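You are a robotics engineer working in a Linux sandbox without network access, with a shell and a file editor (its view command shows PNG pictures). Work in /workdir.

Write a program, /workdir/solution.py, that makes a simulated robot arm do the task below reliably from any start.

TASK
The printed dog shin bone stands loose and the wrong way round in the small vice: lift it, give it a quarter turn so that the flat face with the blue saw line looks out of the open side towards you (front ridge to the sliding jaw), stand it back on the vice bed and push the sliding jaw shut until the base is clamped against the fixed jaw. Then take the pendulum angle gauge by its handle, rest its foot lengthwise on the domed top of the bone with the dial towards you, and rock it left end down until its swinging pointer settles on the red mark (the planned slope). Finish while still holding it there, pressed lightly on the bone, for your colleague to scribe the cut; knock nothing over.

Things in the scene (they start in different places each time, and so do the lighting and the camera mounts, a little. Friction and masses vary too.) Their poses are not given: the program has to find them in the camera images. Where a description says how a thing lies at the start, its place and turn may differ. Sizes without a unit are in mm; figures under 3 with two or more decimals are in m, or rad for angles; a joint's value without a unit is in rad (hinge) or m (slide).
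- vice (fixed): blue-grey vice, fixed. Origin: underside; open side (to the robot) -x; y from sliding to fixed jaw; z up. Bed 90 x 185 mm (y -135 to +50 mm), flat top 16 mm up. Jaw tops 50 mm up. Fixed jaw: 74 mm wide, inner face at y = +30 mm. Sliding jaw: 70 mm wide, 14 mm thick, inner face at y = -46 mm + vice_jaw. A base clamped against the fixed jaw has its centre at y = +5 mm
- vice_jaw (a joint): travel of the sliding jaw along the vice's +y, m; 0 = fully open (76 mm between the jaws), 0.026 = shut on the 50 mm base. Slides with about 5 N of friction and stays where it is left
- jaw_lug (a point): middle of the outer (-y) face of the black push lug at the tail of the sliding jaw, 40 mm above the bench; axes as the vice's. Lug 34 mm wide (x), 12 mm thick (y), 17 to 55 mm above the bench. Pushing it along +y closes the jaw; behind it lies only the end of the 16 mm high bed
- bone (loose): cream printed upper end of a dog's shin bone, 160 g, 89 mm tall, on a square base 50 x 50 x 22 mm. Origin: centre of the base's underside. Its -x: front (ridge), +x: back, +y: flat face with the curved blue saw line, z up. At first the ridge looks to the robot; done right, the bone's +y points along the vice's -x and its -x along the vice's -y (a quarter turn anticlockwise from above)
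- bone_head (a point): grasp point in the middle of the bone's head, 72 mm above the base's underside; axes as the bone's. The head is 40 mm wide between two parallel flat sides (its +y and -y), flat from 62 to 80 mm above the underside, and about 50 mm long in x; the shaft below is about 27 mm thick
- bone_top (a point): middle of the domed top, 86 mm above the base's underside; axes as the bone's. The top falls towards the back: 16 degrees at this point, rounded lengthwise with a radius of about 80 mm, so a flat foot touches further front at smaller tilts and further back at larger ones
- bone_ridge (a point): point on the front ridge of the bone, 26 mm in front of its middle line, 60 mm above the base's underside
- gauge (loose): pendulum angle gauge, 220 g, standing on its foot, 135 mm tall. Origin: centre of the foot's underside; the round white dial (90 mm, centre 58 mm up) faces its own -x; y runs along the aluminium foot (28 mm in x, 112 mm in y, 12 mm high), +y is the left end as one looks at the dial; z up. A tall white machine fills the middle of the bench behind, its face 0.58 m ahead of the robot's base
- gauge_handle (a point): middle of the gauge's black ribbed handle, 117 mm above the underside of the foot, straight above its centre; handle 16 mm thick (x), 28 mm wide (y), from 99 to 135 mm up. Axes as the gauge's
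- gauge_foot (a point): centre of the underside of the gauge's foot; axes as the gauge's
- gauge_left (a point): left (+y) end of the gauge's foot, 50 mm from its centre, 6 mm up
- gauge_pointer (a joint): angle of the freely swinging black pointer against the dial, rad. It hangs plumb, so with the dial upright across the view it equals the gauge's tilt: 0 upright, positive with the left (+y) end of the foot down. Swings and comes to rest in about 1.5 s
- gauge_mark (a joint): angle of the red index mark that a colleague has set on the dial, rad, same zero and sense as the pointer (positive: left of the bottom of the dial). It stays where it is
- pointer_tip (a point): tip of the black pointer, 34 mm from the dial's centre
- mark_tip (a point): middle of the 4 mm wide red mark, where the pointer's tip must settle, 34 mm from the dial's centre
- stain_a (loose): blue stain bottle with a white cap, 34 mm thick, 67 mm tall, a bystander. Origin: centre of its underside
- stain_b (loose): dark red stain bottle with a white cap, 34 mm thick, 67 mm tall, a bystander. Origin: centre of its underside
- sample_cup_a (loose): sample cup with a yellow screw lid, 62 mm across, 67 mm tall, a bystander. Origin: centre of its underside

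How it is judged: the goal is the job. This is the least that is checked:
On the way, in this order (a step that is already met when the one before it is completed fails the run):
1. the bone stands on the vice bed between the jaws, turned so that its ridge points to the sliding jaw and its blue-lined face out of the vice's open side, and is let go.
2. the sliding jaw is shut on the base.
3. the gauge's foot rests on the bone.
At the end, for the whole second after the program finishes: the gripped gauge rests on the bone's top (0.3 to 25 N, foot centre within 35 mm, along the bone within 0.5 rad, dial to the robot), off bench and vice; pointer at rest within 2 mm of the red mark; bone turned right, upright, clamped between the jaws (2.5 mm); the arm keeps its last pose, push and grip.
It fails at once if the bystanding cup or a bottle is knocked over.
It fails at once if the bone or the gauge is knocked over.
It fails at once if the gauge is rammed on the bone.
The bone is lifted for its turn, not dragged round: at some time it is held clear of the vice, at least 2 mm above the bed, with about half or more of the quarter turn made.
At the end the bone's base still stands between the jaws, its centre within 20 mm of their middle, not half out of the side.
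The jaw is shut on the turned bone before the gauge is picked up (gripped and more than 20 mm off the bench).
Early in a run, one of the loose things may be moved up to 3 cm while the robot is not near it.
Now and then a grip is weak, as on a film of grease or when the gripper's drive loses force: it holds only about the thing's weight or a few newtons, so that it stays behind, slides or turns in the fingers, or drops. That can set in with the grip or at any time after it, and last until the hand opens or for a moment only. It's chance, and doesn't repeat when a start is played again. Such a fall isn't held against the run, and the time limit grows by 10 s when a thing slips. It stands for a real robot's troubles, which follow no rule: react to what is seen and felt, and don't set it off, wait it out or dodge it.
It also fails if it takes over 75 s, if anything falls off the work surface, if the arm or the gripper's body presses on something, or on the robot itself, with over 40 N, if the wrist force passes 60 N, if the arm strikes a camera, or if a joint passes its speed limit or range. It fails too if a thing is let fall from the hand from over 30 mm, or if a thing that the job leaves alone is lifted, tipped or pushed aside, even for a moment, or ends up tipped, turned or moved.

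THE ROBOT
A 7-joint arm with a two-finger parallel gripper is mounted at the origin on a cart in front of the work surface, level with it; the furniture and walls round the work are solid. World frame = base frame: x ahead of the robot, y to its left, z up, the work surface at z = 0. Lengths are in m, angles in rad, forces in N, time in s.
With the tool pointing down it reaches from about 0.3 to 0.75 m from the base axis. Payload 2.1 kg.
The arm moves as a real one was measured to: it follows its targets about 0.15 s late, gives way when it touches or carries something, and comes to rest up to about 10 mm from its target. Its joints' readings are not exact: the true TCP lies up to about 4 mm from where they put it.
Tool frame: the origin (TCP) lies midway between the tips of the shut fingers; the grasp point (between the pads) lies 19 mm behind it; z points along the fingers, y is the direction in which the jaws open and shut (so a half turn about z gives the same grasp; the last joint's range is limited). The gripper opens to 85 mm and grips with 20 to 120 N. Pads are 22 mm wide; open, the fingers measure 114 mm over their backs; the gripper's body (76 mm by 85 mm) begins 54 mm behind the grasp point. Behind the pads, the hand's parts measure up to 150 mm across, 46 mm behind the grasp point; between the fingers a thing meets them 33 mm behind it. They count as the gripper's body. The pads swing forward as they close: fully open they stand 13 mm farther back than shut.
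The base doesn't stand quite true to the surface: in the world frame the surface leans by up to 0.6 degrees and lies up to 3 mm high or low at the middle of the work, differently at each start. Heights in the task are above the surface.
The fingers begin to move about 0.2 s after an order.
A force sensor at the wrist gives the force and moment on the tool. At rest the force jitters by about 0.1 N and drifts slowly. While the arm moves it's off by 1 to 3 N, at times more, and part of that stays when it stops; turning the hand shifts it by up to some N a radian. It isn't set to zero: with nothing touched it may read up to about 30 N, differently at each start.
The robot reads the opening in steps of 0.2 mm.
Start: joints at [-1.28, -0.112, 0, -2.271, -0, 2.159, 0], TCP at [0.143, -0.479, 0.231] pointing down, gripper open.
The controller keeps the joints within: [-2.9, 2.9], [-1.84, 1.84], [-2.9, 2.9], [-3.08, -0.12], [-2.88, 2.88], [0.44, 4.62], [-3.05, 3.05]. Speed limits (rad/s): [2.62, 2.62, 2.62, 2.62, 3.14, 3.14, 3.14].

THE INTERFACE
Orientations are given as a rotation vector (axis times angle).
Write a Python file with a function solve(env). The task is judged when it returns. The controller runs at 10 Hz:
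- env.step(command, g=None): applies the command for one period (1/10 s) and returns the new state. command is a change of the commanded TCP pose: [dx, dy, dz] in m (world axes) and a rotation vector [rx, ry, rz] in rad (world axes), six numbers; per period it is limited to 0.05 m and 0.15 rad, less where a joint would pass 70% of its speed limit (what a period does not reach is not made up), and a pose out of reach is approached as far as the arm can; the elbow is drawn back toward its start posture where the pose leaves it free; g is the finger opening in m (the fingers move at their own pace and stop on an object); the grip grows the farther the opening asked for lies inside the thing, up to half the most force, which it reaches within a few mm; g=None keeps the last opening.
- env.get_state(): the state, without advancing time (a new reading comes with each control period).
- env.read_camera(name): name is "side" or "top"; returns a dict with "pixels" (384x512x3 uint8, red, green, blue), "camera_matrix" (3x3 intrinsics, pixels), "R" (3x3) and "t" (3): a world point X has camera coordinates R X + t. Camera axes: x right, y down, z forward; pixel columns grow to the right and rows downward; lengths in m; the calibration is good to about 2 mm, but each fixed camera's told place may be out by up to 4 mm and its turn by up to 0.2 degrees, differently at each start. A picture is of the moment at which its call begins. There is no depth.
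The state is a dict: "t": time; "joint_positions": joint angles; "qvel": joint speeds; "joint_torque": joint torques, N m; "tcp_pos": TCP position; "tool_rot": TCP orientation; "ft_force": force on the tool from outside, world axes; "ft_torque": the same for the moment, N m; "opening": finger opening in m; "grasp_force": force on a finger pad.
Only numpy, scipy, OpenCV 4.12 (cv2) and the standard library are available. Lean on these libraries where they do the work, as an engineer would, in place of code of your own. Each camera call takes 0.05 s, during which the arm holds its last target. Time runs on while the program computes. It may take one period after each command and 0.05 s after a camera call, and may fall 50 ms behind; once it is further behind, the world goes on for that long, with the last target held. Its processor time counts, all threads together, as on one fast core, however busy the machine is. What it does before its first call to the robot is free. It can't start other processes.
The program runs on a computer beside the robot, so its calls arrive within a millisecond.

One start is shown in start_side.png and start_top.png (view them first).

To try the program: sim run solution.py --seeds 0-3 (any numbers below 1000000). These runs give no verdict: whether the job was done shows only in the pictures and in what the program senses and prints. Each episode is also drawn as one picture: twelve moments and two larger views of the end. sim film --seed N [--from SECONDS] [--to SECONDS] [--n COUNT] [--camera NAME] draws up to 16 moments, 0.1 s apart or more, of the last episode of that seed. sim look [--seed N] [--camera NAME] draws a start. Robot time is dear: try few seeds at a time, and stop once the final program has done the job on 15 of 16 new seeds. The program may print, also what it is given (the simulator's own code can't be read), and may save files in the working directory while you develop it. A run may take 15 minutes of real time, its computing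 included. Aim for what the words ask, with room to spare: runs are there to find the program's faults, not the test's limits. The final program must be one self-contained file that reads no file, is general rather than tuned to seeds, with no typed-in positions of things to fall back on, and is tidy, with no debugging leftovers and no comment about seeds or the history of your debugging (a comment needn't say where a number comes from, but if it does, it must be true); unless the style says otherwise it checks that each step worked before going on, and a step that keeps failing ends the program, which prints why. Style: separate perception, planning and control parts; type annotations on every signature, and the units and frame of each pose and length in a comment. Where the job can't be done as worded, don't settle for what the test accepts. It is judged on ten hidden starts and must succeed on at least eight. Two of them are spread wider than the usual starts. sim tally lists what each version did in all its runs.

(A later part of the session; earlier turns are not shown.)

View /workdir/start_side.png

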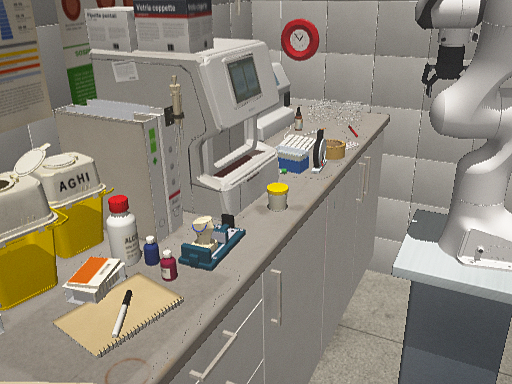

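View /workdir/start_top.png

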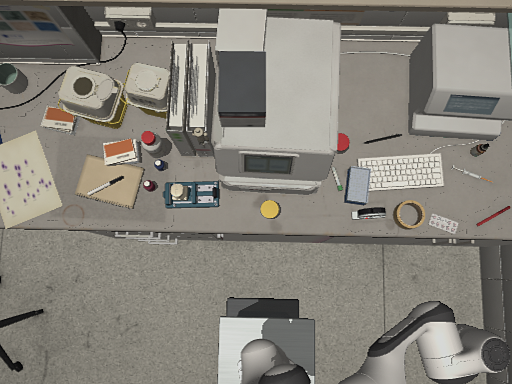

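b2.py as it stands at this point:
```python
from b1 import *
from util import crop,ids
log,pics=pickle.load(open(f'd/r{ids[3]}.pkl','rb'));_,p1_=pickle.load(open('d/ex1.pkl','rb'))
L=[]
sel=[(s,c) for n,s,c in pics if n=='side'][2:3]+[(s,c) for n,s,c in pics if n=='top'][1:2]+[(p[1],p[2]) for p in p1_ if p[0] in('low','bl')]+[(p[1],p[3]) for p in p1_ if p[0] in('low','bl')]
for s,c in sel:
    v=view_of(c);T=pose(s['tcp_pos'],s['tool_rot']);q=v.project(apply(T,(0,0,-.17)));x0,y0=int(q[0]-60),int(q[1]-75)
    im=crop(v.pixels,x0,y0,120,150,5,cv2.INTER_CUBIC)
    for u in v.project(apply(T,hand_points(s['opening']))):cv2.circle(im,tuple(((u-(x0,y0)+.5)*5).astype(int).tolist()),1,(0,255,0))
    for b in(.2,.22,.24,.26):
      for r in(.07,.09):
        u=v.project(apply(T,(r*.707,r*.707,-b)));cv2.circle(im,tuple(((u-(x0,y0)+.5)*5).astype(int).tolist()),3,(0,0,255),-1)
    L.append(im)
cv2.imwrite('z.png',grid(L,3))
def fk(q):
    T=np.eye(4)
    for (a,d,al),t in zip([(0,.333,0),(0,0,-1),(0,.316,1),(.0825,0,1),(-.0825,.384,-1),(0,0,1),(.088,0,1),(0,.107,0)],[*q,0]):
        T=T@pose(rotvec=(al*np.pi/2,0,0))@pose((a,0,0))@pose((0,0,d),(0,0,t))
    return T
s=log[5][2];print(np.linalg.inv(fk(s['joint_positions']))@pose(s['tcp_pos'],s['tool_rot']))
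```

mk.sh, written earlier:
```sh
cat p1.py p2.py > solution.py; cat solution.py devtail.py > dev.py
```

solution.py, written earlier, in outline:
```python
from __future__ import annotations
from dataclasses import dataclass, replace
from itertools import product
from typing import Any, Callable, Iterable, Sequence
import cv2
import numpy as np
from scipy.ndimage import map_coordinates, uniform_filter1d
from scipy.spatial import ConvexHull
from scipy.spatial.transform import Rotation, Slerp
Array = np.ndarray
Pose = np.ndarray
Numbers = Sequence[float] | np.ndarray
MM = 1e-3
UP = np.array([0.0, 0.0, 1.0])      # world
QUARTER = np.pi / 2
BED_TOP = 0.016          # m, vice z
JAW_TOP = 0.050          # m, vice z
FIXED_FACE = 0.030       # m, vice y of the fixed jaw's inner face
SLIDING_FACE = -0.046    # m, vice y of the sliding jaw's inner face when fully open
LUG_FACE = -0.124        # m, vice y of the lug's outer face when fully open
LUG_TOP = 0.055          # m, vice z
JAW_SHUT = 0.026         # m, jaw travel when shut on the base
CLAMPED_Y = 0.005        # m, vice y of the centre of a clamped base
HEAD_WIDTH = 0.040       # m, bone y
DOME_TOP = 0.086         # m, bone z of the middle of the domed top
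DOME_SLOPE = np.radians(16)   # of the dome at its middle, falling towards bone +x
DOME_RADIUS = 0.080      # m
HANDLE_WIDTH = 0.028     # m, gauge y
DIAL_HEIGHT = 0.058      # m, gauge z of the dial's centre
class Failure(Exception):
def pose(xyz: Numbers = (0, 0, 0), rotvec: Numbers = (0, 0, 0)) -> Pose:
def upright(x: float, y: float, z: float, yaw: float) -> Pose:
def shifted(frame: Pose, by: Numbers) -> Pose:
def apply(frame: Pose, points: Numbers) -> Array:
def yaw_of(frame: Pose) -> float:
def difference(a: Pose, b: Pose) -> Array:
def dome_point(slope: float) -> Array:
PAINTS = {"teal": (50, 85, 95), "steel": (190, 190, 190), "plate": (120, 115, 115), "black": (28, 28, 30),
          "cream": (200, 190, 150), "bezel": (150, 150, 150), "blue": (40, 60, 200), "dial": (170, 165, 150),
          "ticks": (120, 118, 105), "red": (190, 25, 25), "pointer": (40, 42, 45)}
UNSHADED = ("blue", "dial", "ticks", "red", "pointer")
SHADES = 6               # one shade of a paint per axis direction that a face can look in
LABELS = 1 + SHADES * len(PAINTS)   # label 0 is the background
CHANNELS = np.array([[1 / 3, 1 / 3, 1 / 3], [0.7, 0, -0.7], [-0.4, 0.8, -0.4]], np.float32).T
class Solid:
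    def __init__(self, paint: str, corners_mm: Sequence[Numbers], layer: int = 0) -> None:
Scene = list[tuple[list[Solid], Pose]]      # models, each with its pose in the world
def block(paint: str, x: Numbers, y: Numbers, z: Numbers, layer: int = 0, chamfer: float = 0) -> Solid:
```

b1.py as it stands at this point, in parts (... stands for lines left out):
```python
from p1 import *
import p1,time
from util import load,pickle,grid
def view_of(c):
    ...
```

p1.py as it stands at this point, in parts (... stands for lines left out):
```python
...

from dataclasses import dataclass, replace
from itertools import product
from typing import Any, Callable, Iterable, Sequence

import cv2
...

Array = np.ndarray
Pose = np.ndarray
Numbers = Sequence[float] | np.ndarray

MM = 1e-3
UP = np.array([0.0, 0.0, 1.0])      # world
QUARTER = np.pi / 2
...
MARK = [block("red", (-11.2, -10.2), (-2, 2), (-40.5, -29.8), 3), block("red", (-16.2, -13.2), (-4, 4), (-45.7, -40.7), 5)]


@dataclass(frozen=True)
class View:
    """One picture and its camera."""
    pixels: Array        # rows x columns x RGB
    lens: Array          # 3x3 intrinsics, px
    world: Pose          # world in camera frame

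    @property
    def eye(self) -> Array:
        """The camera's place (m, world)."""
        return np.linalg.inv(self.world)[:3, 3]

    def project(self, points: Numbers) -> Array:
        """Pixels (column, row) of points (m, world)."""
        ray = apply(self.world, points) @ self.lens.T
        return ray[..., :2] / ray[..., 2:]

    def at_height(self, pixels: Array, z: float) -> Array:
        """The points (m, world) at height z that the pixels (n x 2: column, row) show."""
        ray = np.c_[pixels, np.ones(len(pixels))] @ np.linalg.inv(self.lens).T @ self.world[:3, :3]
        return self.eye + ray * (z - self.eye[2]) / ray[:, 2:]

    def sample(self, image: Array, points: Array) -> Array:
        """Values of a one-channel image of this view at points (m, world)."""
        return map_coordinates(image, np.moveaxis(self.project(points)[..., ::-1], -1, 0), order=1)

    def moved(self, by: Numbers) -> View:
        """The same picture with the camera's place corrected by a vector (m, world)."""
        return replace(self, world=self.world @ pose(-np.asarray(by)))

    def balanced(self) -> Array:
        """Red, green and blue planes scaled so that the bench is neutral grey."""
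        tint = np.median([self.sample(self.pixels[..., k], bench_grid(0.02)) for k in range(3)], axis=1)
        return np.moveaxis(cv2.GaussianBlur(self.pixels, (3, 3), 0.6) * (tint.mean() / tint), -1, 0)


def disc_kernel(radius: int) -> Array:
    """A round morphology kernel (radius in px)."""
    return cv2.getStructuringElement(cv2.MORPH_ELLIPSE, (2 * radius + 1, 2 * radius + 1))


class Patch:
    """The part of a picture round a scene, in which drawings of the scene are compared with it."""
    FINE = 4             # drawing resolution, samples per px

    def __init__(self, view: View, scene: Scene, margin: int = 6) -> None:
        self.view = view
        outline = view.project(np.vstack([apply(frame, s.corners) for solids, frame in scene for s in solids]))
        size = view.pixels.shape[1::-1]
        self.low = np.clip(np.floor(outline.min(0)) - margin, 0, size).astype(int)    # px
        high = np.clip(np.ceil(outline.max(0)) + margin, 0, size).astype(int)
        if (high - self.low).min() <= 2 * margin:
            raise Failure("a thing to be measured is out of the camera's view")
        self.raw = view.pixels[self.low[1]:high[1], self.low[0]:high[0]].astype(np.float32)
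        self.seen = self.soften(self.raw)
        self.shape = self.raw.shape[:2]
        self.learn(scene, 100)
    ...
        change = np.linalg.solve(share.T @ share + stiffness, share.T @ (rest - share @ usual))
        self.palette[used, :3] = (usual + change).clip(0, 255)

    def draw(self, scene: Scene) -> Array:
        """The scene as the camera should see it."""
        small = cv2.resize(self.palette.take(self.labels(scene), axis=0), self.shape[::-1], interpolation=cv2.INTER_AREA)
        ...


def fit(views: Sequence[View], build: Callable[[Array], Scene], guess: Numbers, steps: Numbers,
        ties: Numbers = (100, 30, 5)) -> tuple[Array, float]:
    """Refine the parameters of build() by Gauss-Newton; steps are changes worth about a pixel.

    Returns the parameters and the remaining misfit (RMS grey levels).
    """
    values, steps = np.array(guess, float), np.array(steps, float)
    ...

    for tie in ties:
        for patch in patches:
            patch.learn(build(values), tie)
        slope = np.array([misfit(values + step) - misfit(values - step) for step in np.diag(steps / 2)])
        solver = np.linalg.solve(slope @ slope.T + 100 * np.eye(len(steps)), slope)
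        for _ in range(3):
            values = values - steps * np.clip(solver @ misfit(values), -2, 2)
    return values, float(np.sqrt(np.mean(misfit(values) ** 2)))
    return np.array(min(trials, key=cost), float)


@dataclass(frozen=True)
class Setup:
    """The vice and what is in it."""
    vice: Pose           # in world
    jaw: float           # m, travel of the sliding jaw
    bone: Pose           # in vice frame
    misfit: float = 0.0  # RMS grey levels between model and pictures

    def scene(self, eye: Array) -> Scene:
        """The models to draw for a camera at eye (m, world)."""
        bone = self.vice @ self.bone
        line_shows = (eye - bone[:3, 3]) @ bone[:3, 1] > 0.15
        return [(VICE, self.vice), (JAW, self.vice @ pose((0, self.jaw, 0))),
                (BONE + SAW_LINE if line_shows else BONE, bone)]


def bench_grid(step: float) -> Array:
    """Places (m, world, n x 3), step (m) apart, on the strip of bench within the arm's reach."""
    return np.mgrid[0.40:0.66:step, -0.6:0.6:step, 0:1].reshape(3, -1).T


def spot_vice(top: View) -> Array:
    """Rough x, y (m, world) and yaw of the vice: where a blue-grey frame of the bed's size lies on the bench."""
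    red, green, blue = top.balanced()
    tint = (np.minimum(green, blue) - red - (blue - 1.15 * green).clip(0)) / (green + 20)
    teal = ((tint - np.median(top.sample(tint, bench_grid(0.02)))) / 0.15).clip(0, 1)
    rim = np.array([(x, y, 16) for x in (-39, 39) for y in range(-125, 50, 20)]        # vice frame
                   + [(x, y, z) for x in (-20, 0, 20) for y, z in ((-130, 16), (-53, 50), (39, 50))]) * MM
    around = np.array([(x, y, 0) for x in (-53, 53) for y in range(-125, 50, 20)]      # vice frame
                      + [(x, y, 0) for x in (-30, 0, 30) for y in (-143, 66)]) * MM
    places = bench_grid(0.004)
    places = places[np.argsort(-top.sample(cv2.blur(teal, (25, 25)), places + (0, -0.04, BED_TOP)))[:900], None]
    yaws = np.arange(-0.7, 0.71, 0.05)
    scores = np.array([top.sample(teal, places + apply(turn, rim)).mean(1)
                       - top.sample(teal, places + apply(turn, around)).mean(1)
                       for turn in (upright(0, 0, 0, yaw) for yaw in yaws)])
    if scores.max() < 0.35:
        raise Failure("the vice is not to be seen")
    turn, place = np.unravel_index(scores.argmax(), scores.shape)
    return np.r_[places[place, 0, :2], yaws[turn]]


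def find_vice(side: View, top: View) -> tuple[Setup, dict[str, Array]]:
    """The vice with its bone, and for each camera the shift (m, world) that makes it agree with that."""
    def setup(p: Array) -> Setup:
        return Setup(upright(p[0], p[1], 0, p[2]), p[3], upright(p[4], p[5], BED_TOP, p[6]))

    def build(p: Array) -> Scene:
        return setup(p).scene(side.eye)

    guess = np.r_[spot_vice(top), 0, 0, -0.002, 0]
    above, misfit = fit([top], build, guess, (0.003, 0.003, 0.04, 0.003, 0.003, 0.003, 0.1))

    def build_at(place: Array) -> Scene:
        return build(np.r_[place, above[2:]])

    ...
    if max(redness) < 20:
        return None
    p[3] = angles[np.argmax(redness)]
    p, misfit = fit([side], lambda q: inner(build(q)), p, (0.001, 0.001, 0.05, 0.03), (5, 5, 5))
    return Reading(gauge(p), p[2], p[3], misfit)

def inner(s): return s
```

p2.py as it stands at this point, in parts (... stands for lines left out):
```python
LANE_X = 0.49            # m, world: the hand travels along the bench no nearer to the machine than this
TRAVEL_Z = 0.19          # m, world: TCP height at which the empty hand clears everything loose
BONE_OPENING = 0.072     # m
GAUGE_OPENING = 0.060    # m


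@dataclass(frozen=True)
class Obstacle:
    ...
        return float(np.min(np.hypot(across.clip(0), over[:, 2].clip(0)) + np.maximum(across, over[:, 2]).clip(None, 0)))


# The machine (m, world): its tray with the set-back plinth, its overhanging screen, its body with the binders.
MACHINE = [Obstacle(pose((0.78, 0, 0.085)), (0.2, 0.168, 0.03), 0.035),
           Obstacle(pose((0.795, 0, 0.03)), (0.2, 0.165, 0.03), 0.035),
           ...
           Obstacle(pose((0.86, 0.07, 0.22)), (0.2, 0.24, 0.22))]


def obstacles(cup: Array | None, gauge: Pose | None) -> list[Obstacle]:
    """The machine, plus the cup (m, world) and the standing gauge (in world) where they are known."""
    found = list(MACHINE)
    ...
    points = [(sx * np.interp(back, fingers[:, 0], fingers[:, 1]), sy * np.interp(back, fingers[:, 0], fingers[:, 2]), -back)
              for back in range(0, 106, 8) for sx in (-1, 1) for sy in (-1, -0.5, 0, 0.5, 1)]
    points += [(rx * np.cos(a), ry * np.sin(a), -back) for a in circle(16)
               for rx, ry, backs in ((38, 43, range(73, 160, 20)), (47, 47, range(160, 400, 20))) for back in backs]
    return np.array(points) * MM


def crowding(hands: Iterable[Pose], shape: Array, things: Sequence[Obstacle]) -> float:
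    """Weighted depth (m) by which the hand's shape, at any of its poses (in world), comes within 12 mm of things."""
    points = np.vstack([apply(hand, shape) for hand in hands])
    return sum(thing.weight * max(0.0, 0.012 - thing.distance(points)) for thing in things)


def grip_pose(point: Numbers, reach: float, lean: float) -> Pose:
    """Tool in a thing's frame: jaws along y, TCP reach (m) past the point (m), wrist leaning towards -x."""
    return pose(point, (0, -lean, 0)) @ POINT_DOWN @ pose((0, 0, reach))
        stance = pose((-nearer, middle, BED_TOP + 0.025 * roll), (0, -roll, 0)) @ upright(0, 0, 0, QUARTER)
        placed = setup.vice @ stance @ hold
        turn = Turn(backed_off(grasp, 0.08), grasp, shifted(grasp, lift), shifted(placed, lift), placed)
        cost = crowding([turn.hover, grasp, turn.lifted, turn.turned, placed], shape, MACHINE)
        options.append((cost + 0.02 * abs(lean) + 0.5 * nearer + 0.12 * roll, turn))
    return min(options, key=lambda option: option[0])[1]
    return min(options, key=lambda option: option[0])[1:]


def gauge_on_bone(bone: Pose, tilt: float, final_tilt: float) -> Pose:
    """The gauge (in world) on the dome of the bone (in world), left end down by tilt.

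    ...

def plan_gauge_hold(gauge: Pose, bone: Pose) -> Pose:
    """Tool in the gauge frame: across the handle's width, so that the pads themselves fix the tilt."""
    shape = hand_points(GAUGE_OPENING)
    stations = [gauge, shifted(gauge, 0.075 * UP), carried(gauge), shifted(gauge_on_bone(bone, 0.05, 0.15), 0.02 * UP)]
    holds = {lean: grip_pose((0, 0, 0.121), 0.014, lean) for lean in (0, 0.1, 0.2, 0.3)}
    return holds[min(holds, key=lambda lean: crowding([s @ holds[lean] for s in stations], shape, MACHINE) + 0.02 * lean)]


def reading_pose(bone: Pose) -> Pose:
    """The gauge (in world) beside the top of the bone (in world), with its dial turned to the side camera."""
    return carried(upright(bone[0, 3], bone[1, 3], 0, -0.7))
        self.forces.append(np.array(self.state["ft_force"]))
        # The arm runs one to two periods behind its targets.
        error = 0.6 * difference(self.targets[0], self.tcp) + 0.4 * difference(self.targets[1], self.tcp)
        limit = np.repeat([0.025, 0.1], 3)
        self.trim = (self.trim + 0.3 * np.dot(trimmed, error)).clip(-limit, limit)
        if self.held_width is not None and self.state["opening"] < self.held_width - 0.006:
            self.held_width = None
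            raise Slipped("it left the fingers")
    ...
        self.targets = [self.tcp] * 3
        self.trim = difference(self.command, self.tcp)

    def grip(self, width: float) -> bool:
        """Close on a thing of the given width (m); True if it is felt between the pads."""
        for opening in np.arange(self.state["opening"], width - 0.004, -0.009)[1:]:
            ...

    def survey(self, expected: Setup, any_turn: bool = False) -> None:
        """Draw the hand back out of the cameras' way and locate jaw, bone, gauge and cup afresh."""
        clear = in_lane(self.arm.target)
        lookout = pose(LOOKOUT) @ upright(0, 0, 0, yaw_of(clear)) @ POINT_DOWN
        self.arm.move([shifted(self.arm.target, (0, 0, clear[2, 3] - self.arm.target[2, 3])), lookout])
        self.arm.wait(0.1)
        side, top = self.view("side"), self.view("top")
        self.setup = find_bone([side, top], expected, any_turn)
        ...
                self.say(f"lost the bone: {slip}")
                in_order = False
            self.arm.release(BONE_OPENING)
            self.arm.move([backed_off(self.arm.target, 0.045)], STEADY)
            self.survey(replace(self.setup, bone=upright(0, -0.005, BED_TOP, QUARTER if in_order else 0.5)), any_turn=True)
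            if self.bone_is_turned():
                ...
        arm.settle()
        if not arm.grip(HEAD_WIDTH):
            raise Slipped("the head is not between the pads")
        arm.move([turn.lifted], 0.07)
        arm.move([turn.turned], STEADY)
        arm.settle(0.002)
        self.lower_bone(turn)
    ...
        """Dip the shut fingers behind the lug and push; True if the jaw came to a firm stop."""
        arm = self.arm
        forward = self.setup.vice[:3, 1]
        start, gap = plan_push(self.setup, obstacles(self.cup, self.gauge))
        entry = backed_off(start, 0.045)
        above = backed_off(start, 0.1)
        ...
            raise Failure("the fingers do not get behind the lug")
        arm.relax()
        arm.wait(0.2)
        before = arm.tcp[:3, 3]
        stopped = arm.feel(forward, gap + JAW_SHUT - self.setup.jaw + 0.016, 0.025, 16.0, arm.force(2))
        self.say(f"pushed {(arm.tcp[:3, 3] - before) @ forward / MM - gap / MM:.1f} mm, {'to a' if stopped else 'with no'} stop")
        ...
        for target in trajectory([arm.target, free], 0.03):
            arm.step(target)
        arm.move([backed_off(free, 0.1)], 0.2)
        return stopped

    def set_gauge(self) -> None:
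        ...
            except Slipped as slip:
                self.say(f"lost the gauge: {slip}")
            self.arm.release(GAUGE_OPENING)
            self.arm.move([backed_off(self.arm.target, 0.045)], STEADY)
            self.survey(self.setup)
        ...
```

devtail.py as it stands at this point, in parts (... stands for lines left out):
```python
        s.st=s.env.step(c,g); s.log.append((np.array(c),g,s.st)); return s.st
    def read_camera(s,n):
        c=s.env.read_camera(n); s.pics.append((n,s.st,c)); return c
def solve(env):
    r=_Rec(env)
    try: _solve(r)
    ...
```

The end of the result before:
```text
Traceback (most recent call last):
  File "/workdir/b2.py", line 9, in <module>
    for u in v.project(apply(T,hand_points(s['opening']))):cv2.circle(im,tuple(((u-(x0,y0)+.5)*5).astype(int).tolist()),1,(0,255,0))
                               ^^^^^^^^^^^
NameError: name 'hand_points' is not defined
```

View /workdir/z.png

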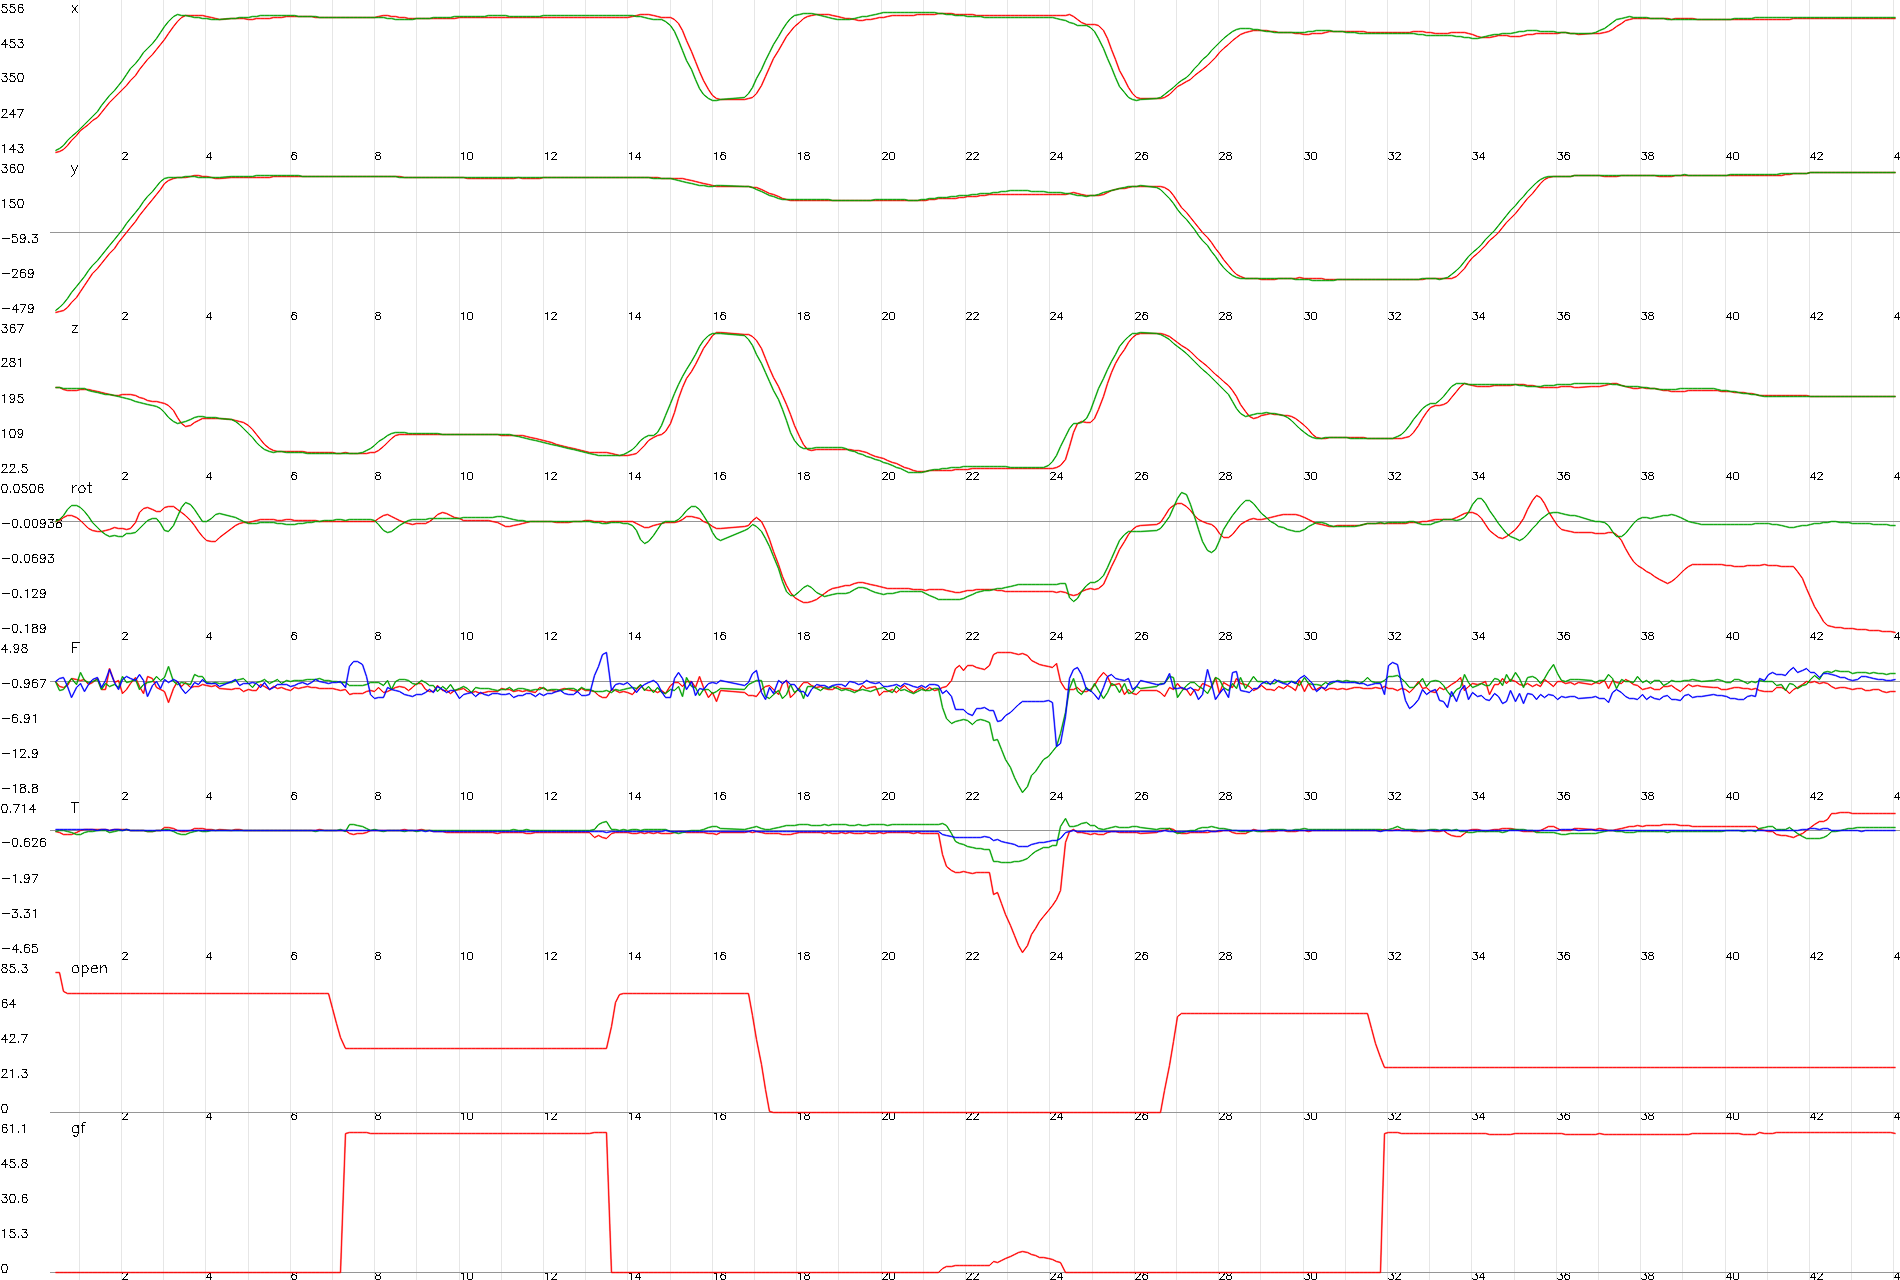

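```bash
cd /workdir; sed -i 's/^from p1 import \*/from solution import */; s/^import p1,time/import time/' b1.py; python3 b2.py
```

View /workdir/z.png

```text
[[ 1.      0.      0.     -0.    ]
 [-0.      1.     -0.     -0.    ]
 [-0.      0.      1.      0.1734]
 [ 0.      0.      0.      1.    ]]
```

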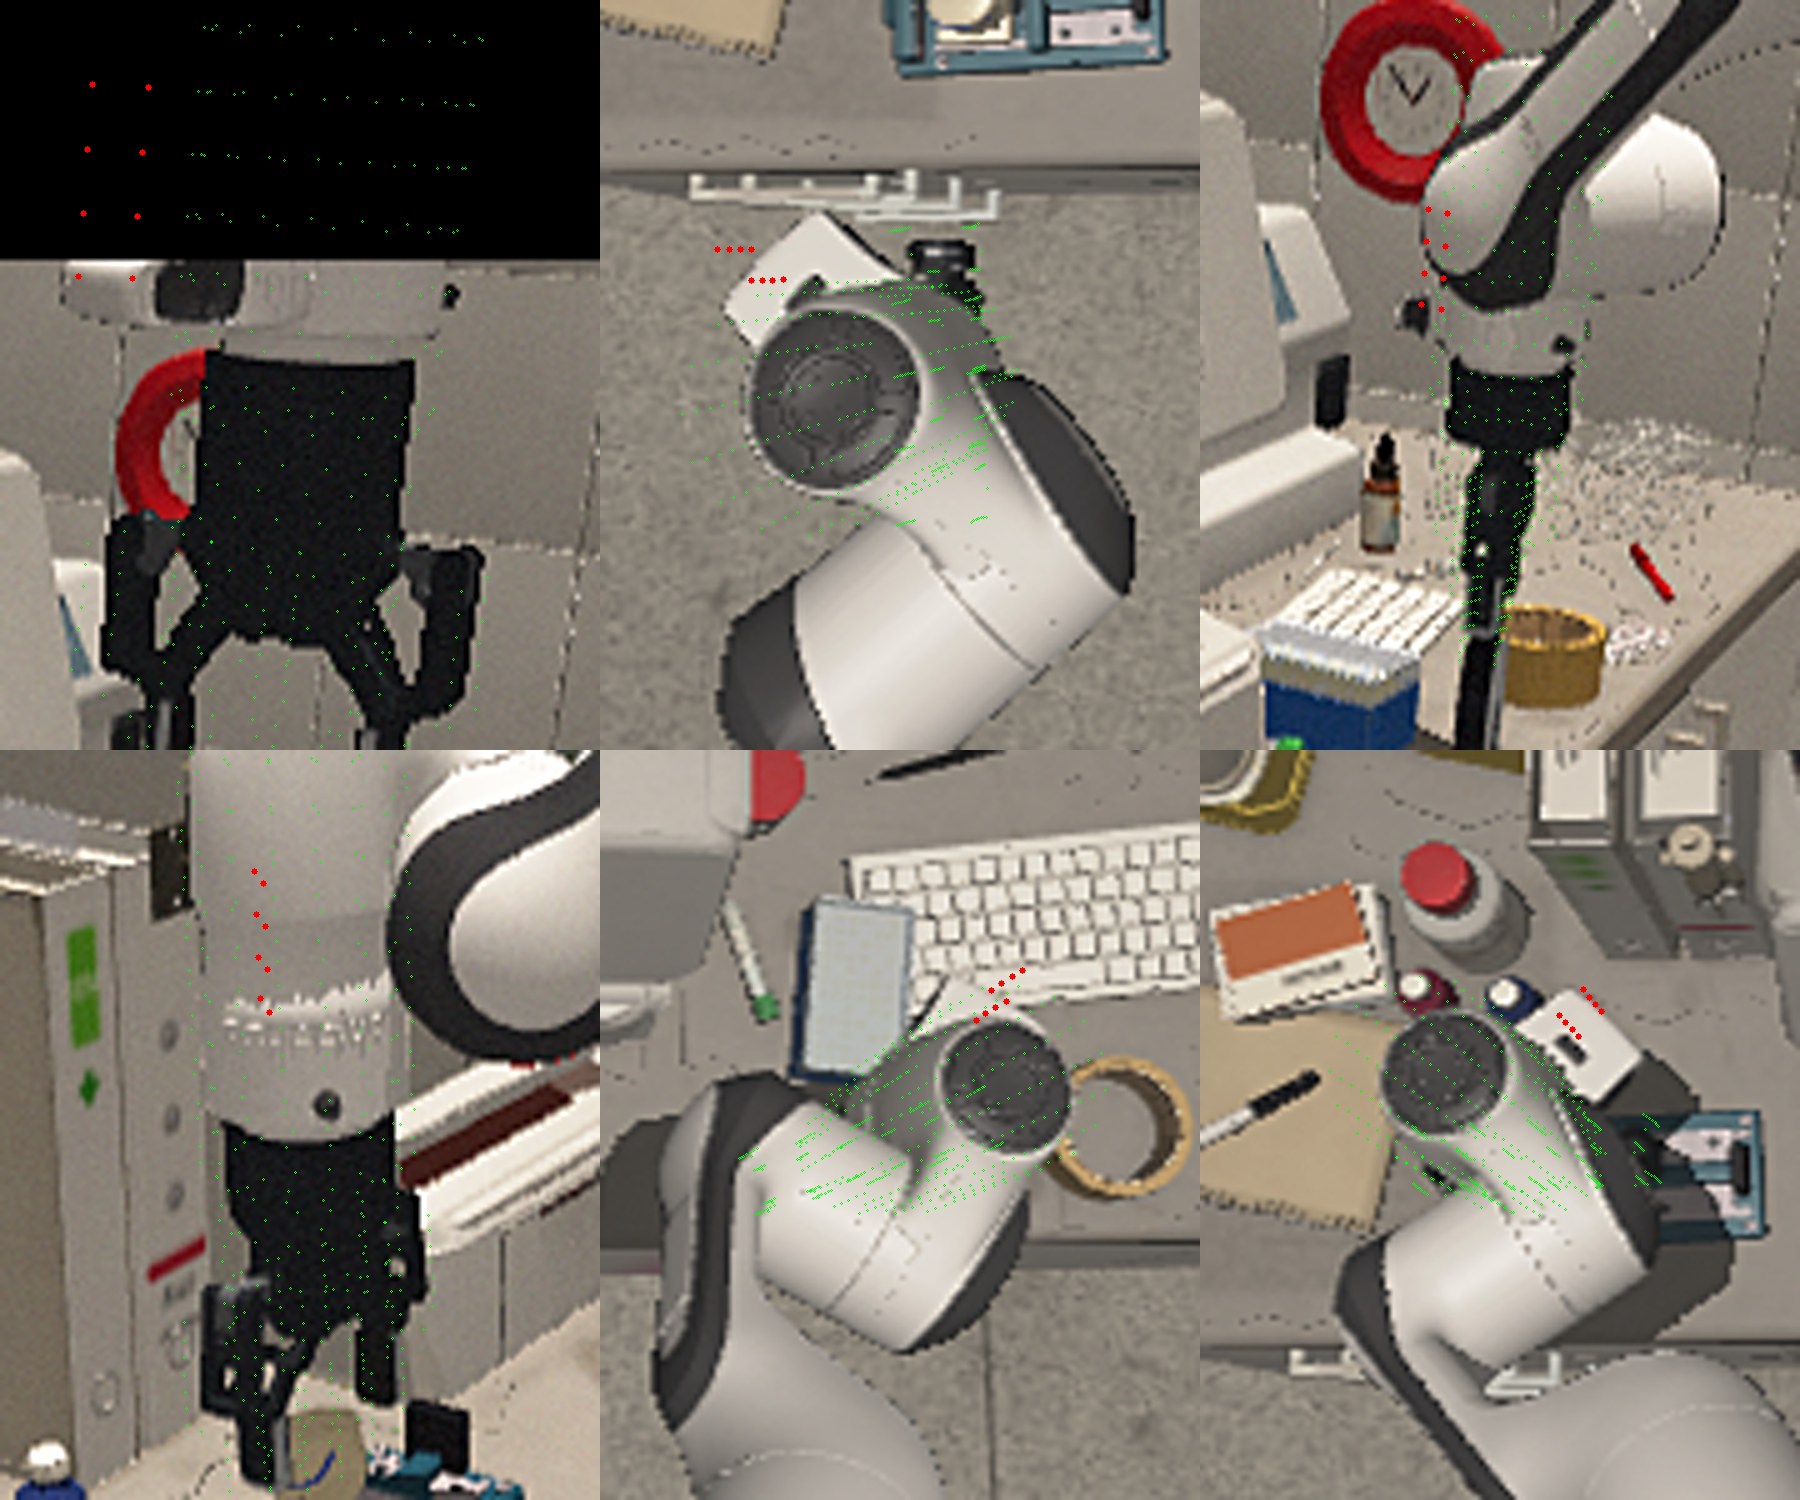

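```bash
cd /workdir; python3 - <<'E'
s=open('p1.py').read()
s=s.replace("from typing import Any, Callable, Iterable, Sequence","from typing import Any, Callable, Iterable, Sequence, TypeVar")
s=s.replace("Numbers = Sequence[float] | np.ndarray\n","Numbers = Sequence[float] | np.ndarray\nOption = TypeVar(\"Option\")\n")
s=s.replace('''    def draw(self, scene: Scene) -> Array:''','''    def focus(self, scene: Scene) -> None:
        """Compare only the pixels on and next to this part of the scene."""
        drawn = cv2.resize((self.labels(scene) > 0) * 1.0, self.shape[::-1], interpolation=cv2.INTER_AREA)
        self.compared = cv2.dilate((drawn > 0).astype(np.uint8), disc_kernel(2)) > 0

    def draw(self, scene: Scene) -> Array:''')
s=s.replace('''        ties: Numbers = (100, 30, 5)) -> tuple[Array, float]:''','''        ties: Numbers = (100, 30, 5), focus: slice | None = None) -> tuple[Array, float]:''')
s=s.replace('''    Returns the parameters and the remaining''','''    There is one round for each of ties (see Patch.learn). focus picks the scene's models that alone count.
    Returns the parameters and the remaining''')
s=s.replace('''            patch.learn(build(values), tie)
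''','''            patch.learn(build(values), tie)
            if focus:
                patch.focus(build(values)[focus])
''')
s=s.replace("p, misfit = fit([side], lambda q: inner(build(q)), p, (0.001, 0.001, 0.05, 0.03), (5, 5, 5))","p, misfit = fit([side], build, p, (0.001, 0.001, 0.05, 0.03), (5, 5, 5), focus=slice(1, None))")
s=s.replace("\ndef inner(s): return s\n","")
open('p1.py','w').write(s)

s=open('p2.py').read()
a=s.index('# The machine (m, world)');b=s.index('def obstacles')
s=s[:a]+'''# The machine (m, world): its tray with the set-back plinth, its sloping screen, its body with the binders.
MACHINE = [Obstacle(pose((0.78, 0, 0.085)), (0.2, 0.168, 0.03), 0.035),
           Obstacle(pose((0.795, 0, 0.03)), (0.2, 0.165, 0.03), 0.035),
           Obstacle(pose((0.78, 0, 0.29)), (0.2, 0.172, 0.025), 0.02),
           Obstacle(pose((0.795, 0, 0.38)), (0.2, 0.172, 0.07), 0.02),
           Obstacle(pose((0.86, 0.07, 0.22)), (0.2, 0.24, 0.22))]


'''+s[b:]
s=s.replace("""((38, 43, range(73, 160, 20)), (47, 47, range(160, 400, 20))) for back in backs]
""","""((38, 43, range(73, 175, 20)), (45, 45, range(175, 380, 20))) for back in backs]
    points += [apply(upright(0, 0, 0, np.pi / 4), (out, across, -back))       # the block on the wrist's side
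               for out, across, back in product((45, 66, 87), (-29, -10, 10, 29), (185, 215))]
""")
a=s.index('def crowding');b=s.index('def grip_pose')
s=s[:a]+'''def roomiest(options: Iterable[tuple[float, Option]], hands: Callable[[Option], Iterable[Pose]],
             opening: float, things: Sequence[Obstacle]) -> Option:
    """Of (awkwardness, option) pairs, the option with the least awkwardness plus crowding (both m).

    Crowding is the weighted depth by which the hand, at any of the option's poses (in world),
    comes within 10 mm of the things.
    """
    shape = hand_points(opening)
    best, least = None, np.inf
    for awkwardness, option in sorted(options, key=lambda pair: pair[0]):
        if awkwardness >= least:
            break
        points = np.vstack([apply(hand, shape) for hand in hands(option)])
        cost = awkwardness + sum(thing.weight * max(0.0, 0.010 - thing.distance(points)) for thing in things)
        if cost < least:
            best, least = option, cost
    return best


'''+s[b:]
a=s.index('@dataclass(frozen=True)\nclass Turn');b=s.index('def gauge_on_bone')
s=s[:a]+'''@dataclass(frozen=True)
class Turn:
    """Tool poses (in world) for turning the bone."""
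    hover: Pose
    grasp: Pose
    swing: list[Pose]    # from just lifted to fully turned
    placed: Pose


def plan_turn(setup: Setup) -> Turn:
    """Lift the base just over the jaws, turn it above the middle of their gap and set it down there.

    Beside the machine the wrist has to keep away from it: the hand leans in its grip, the bone
    sways towards the robot as it turns, and is set down edge first and nearer the open side.
    """
    middle = (FIXED_FACE + SLIDING_FACE + setup.jaw) / 2       # m, vice y
    lift = (JAW_TOP - BED_TOP + 0.009) * UP                    # m, world

    def layout(choice: Numbers) -> Turn:
        lean, sway, roll, nearer = choice
        hold = grip_pose((0, 0, 0.072), 0.017, lean)

        def holding(yaw: float, tipped: float) -> Pose:
            base = pose((-nearer, middle, BED_TOP + 0.028 * tipped), (0, -tipped, 0)) @ upright(0, 0, 0, yaw)
            return setup.vice @ base @ hold

        grasp, placed = setup.vice @ setup.bone @ hold, holding(QUARTER, roll)
        between = [holding(yaw, sway) for yaw in np.linspace(yaw_of(setup.bone), QUARTER, 6)[1:-1]]
        return Turn(backed_off(grasp, 0.08), grasp, [shifted(hand, lift) for hand in (grasp, *between, placed)], placed)

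    def hands(choice: Numbers) -> list[Pose]:
        turn = layout(choice)
        return [turn.hover, turn.grasp, *turn.swing, turn.placed]

    choices = product((0, 0.08, 0.16, 0.24), (0, 0.08, 0.16), (0, 0.05, 0.1, 0.15), (0, 0.005))
    options = [(np.dot(choice, (0.02, 0.02, 0.1, 0.6)), choice) for choice in choices if choice[1] >= choice[2]]
    return layout(roomiest(options, hands, BONE_OPENING, MACHINE))


def plan_push(setup: Setup, things: Sequence[Obstacle]) -> Pose:
    """The shut hand (in world) just behind the lug, leaning towards the robot, its narrow side to the lug."""
    def behind(lean: float, aside: float, gap: float) -> Pose:
        tip = (aside, LUG_FACE + setup.jaw - gap - PAD_HALF_WIDTH, 0.034)      # m, vice frame
        return setup.vice @ pose(tip, (0, -lean, 0)) @ upright(0, 0, 0, QUARTER) @ POINT_DOWN

    def hands(start: Pose) -> list[Pose]:
        end = shifted(start, (JAW_SHUT - setup.jaw + 0.006) * setup.vice[:3, 1])
        return [backed_off(hand, distance) for hand in (start, end) for distance in (0, 0.03, 0.06, 0.1)]

    options = [(0.005 * lean + 0.4 * abs(aside) - 0.5 * gap, behind(lean, aside, gap))
               for lean, aside, gap in product((0.15, 0.35, 0.55), (0, -0.008, 0.008), (0.009, 0.006, 0.003))]
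    return roomiest(options, hands, 0.0, things)


'''+s[b:]
s=s.replace("GAUGE_OPENING = 0.060    # m\n","GAUGE_OPENING = 0.060    # m\nPAD_HALF_WIDTH = 0.011   # m, tool x\n")
a=s.index('    shape = hand_points(GAUGE_OPENING)');b=s.index('def reading_pose')
s=s[:a]+'''    stations = [gauge, shifted(gauge, 0.08 * UP), carried(gauge), shifted(gauge_on_bone(bone, 0.05, 0.15), 0.02 * UP)]
    options = [(0.03 * lean, grip_pose((0, 0, 0.121), 0.014, lean)) for lean in (0, 0.08, 0.16, 0.24, 0.32)]
    return roomiest(options, lambda hold: [station @ hold for station in stations], GAUGE_OPENING, MACHINE)


'''+s[b:]
s=s.replace('''        limit = np.repeat([0.025, 0.1], 3)
        self.trim = (self.trim + 0.3 * np.dot(trimmed, error)).clip(-limit, limit)
''','''        # In fast travel the error is mostly lag, and integrating it would overshoot: there the trim fades.
        haste = np.linalg.norm(difference(self.targets[2], self.targets[0])[:3]) / (2 * PERIOD) / 0.15
        calm = 1 / (1 + haste ** 4)
        limit = np.repeat([0.03, 0.1], 3)
        self.trim = (self.trim + 0.3 * np.dot(trimmed, calm * error - (1 - calm) * self.trim)).clip(-limit, limit)
''')
s=s.replace('''    def grip(self, width''','''    def unload(self) -> None:
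        """Stop pushing: bring the command back to where the TCP is."""
        self.relax()
        for share in (0.7, 0.5, 0.0, 0.0):
            self.trim *= share
            self.wait(PERIOD)

    def grip(self, width''')
s=s.replace('''        clear = in_lane(self.arm.target)
        lookout = pose(LOOKOUT) @ upright(0, 0, 0, yaw_of(clear)) @ POINT_DOWN
        self.arm.move([shifted(self.arm.target, (0, 0, clear[2, 3] - self.arm.target[2, 3])), lookout])
''','''        away = shifted(self.arm.target, (-0.07, 0, 0.05))
        self.arm.move([away, upright(*LOOKOUT, yaw_of(away)) @ POINT_DOWN])
''')
s=s.replace("backed_off(self.arm.target, 0.045)","backed_off(self.arm.target, 0.055)")
s=s.replace("arm.move([turn.lifted], 0.07)\n        arm.move([turn.turned], STEADY)","arm.move(turn.swing[:1], 0.07)\n        arm.move(turn.swing[1:], STEADY)")
s=s.replace("turn.turned","turn.swing[-1]")
s=s.replace("start, gap = plan_push","start = plan_push")
a=s.index('        before = arm.tcp[:3, 3]');b=s.index('        return stopped')
s=s[:a]+'''        stopped = arm.feel(forward, JAW_SHUT - self.setup.jaw + 0.03, 0.03, 15.0, arm.force(2))
        self.say(f"stop {stopped} at {((np.linalg.inv(self.setup.vice) @ arm.tcp)[:3, 3] / MM - (0, -109, 0)).round(1)}")
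        arm.unload()
        arm.move([shifted(arm.target, -0.005 * forward)], 0.05)
        arm.move([backed_off(arm.target, 0.1)], 0.15)
'''+s[b:]
open('p2.py','w').write(s)
s=open('devtail.py').read()
s=s.replace("def solve(env):","""_rock=Job.rock_gauge
def _rock2(self,bone,hold):
    _rock(self,bone,hold)
    if TRUTH and self.arm.state['t']<62:
        a=self.arm;t=self.tilt(hold);g=a.tcp@np.linalg.inv(hold);a.relax()
        a.move([shifted(a.target,(-.02,0,.04))],.1)
        a.move([shifted(a.target,(-.1,.03,.05)),upright(.2,.6,.27,-1.2)@pose(rotvec=(-t,0,0))@hold]);a.settle();a.wait(1.2);print('close-up:');self.read(hold)
TRUTH=True
Job.rock_gauge=_rock2
def solve(env):""")
open('devtail.py','w').write(s)
E
sh mk.sh; cat > b3.py <<'E'
from b1 import *
import solution as S,pickle,os
if not os.path.exists('d/st.pkl'):
  O=[]
  for i in range(40):
    d=load(i);top,side=view_of(d['top']),view_of(d['side']);s,sh=find_vice(side,top);top=top.moved(sh['top']);side=side.moved(sh['side']);O.append((s,find_gauge(side,top),find_cup(top)))
  pickle.dump(O,open('d/st.pkl','wb'))
O=pickle.load(open('d/st.pkl','rb'));r0=S.roomiest;out=[]
def r(o,h,op,th):
    b=r0(o,h,op,th);P=np.vstack([apply(x,hand_points(op)) for x in h(b)]);d=[t.distance(P)*1e3 for t in th]
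    out.append((tuple(b) if isinstance(b,tuple) else round(float(np.arccos(-b[2,2])),2),round(min(d[:5])),[round(x) for x in d[5:]]));return b
S.roomiest=r
for i,(s,g,c) in enumerate(O):
    out.clear();t=time.time();plan_turn(s);t=time.time()-t;plan_push(s,obstacles(c,g));plan_gauge_hold(g,s.vice@upright(0,.005,.016,QUARTER));print(i,s.vice[:2,3].round(3),round(t,2),*out)
E
OMP_NUM_THREADS=1 python3 b3.py
```

```text
0 [0.523 0.213] 0.05 ((0.16, 0.08, 0, 0), 9, []) (0.15, 25, [38, 191, 213]) (0.08, 15, [])
1 [0.54  0.234] 0.07 ((0.16, 0.08, 0, 0), 8, []) (0.35, 19, [154, 292, 315]) (0.0, 10, [])
2 [0.556 0.178] 0.16 ((0.24, 0.16, 0.15, 0.005), -6, []) (0.35, 18, [151, 242, 266]) (0.32, 14, [])
3 [0.54  0.334] 0.02 ((0, 0, 0, 0), 29, []) (0.15, 11, [168, 367, 386]) (0.0, 37, [])
4 [0.541 0.228] 0.09 ((0.16, 0.08, 0, 0), 5, []) (0.35, 20, [19, 188, 212]) (0.08, 16, [])
5 [0.519 0.247] 0.02 ((0, 0, 0, 0), 11, []) (0.15, 25, [250, 31, 38]) (0.0, 23, [])
6 [0.503 0.188] 0.05 ((0.16, 0.08, 0, 0), 12, []) (0.15, 23, [11, 171, 194]) (0.0, 10, [])
7 [0.512 0.292] 0.02 ((0, 0, 0, 0), 51, []) (0.15, 39, [257, 141, 161]) (0.32, 11, [])
8 [0.521 0.339] 0.02 ((0, 0, 0, 0), 49, []) (0.15, 34, [301, 96, 118]) (0.0, 12, [])
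9 [0.523 0.318] 0.02 ((0, 0, 0, 0), 47, []) (0.15, 19, [315, 176, 197]) (0.32, -9, [])
10 [0.511 0.244] 0.02 ((0, 0, 0, 0), 14, []) (0.15, 36, [192, 278, 301]) (0.0, 35, [])
11 [0.522 0.232] 0.04 ((0.08, 0.08, 0, 0), 10, []) (0.15, 26, [205, 223, 246]) (0.0, 18, [])
12 [0.554 0.265] 0.02 ((0, 0, 0, 0), 13, []) (0.35, 23, [79, 286, 307]) (0.0, 27, [])
13 [0.546 0.346] 0.02 ((0, 0, 0, 0), 27, []) (0.15, 38, [288, 437, 461]) (0.0, 39, [])
14 [0.511 0.342] 0.02 ((0, 0, 0, 0), 59, []) (0.15, 41, [402, 224, 245]) (0.0, 10, [])
15 [0.555 0.206] 0.16 ((0.24, 0.16, 0.1, 0), -2, []) (0.35, 19, [122, 312, 335]) (0.24, 12, [])
16 [0.57 0.31] 0.03 ((0, 0.08, 0, 0), 15, []) (0.55, 26, [193, 385, 409]) (0.0, 12, [])
17 [0.51  0.253] 0.02 ((0, 0, 0, 0), 22, []) (0.15, 37, [190, 342, 365]) (0.0, 44, [])
18 [0.56  0.326] 0.02 ((0, 0, 0, 0), 10, []) (0.15, 16, [285, 390, 413]) (0.0, 26, [])
19 [0.526 0.347] 0.02 ((0, 0, 0, 0), 48, []) (0.15, 48, [167, 261, 284]) (0.16, 14, [])
20 [0.547 0.272] 0.02 ((0, 0, 0, 0), 18, []) (0.55, 20, [224, 290, 306]) (0.0, 30, [])
21 [0.51 0.2 ] 0.05 ((0.16, 0.08, 0, 0), 14, []) (0.15, 27, [204, 29, 47]) (0.08, 20, [])
22 [0.536 0.308] 0.02 ((0, 0, 0, 0), 33, []) (0.35, 25, [144, 349, 372]) (0.0, 43, [])
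23 [0.542 0.317] 0.03 ((0, 0, 0, 0), 27, []) (0.35, 17, [282, 53, 71]) (0.32, 12, [])
24 [0.529 0.227] 0.05 ((0.16, 0.08, 0, 0), 15, []) (0.15, 10, [210, 21, 38]) (0.0, 13, [])
25 [0.555 0.276] 0.02 ((0, 0, 0, 0), 15, []) (0.35, 17, [53, 257, 281]) (0.0, 28, [])
26 [0.511 0.316] 0.03 ((0, 0, 0, 0), 58, []) (0.15, 28, [291, 156, 178]) (0.24, 9, [])
27 [0.512 0.237] 0.03 ((0, 0.08, 0, 0), 14, []) (0.15, 23, [205, 123, 146]) (0.0, 32, [])
28 [0.585 0.286] 0.11 ((0.16, 0.08, 0.05, 0.005), 11, []) (0.55, 20, [94, 345, 368]) (0.08, 15, [])
29 [0.511 0.202] 0.04 ((0.08, 0.08, 0, 0), 11, []) (0.15, 35, [68, 181, 204]) (0.0, 10, [])
30 [0.523 0.201] 0.11 ((0.24, 0.16, 0.05, 0), 11, []) (0.15, 13, [169, 303, 326]) (0.08, 9, [])
31 [0.554 0.296] 0.02 ((0, 0, 0, 0), 15, []) (0.35, 16, [285, 389, 411]) (0.0, 27, [])
32 [0.593 0.306] 0.14 ((0.08, 0.08, 0, 0.005), -3, []) (0.55, -4, [265, 351, 366]) (0.16, 13, [])
33 [0.51  0.322] 0.02 ((0, 0, 0, 0), 60, []) (0.15, 52, [174, 273, 297]) (0.0, 49, [])
34 [0.533 0.227] 0.05 ((0.16, 0.08, 0, 0), 11, []) (0.35, 25, [149, 271, 294]) (0.0, 12, [])
35 [0.526 0.321] 0.02 ((0, 0, 0, 0), 44, []) (0.15, 33, [440, 153, 176]) (0.24, 13, [])
36 [0.504 0.288] 0.02 ((0, 0, 0, 0), 52, []) (0.15, 34, [184, 350, 374]) (0.0, 74, [])
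37 [0.493 0.179] 0.03 ((0, 0.08, 0, 0), 9, []) (0.15, 40, [94, 269, 293]) (0.0, 20, [])
38 [0.558 0.228] 0.13 ((0.24, 0.16, 0.05, 0.005), 8, []) (0.35, 11, [12, 337, 361]) (0.16, 15, [])
39 [0.569 0.308] 0.03 ((0, 0.08, 0, 0), 12, []) (0.55, 19, [442, 110, 133]) (0.08, 8, [])
```

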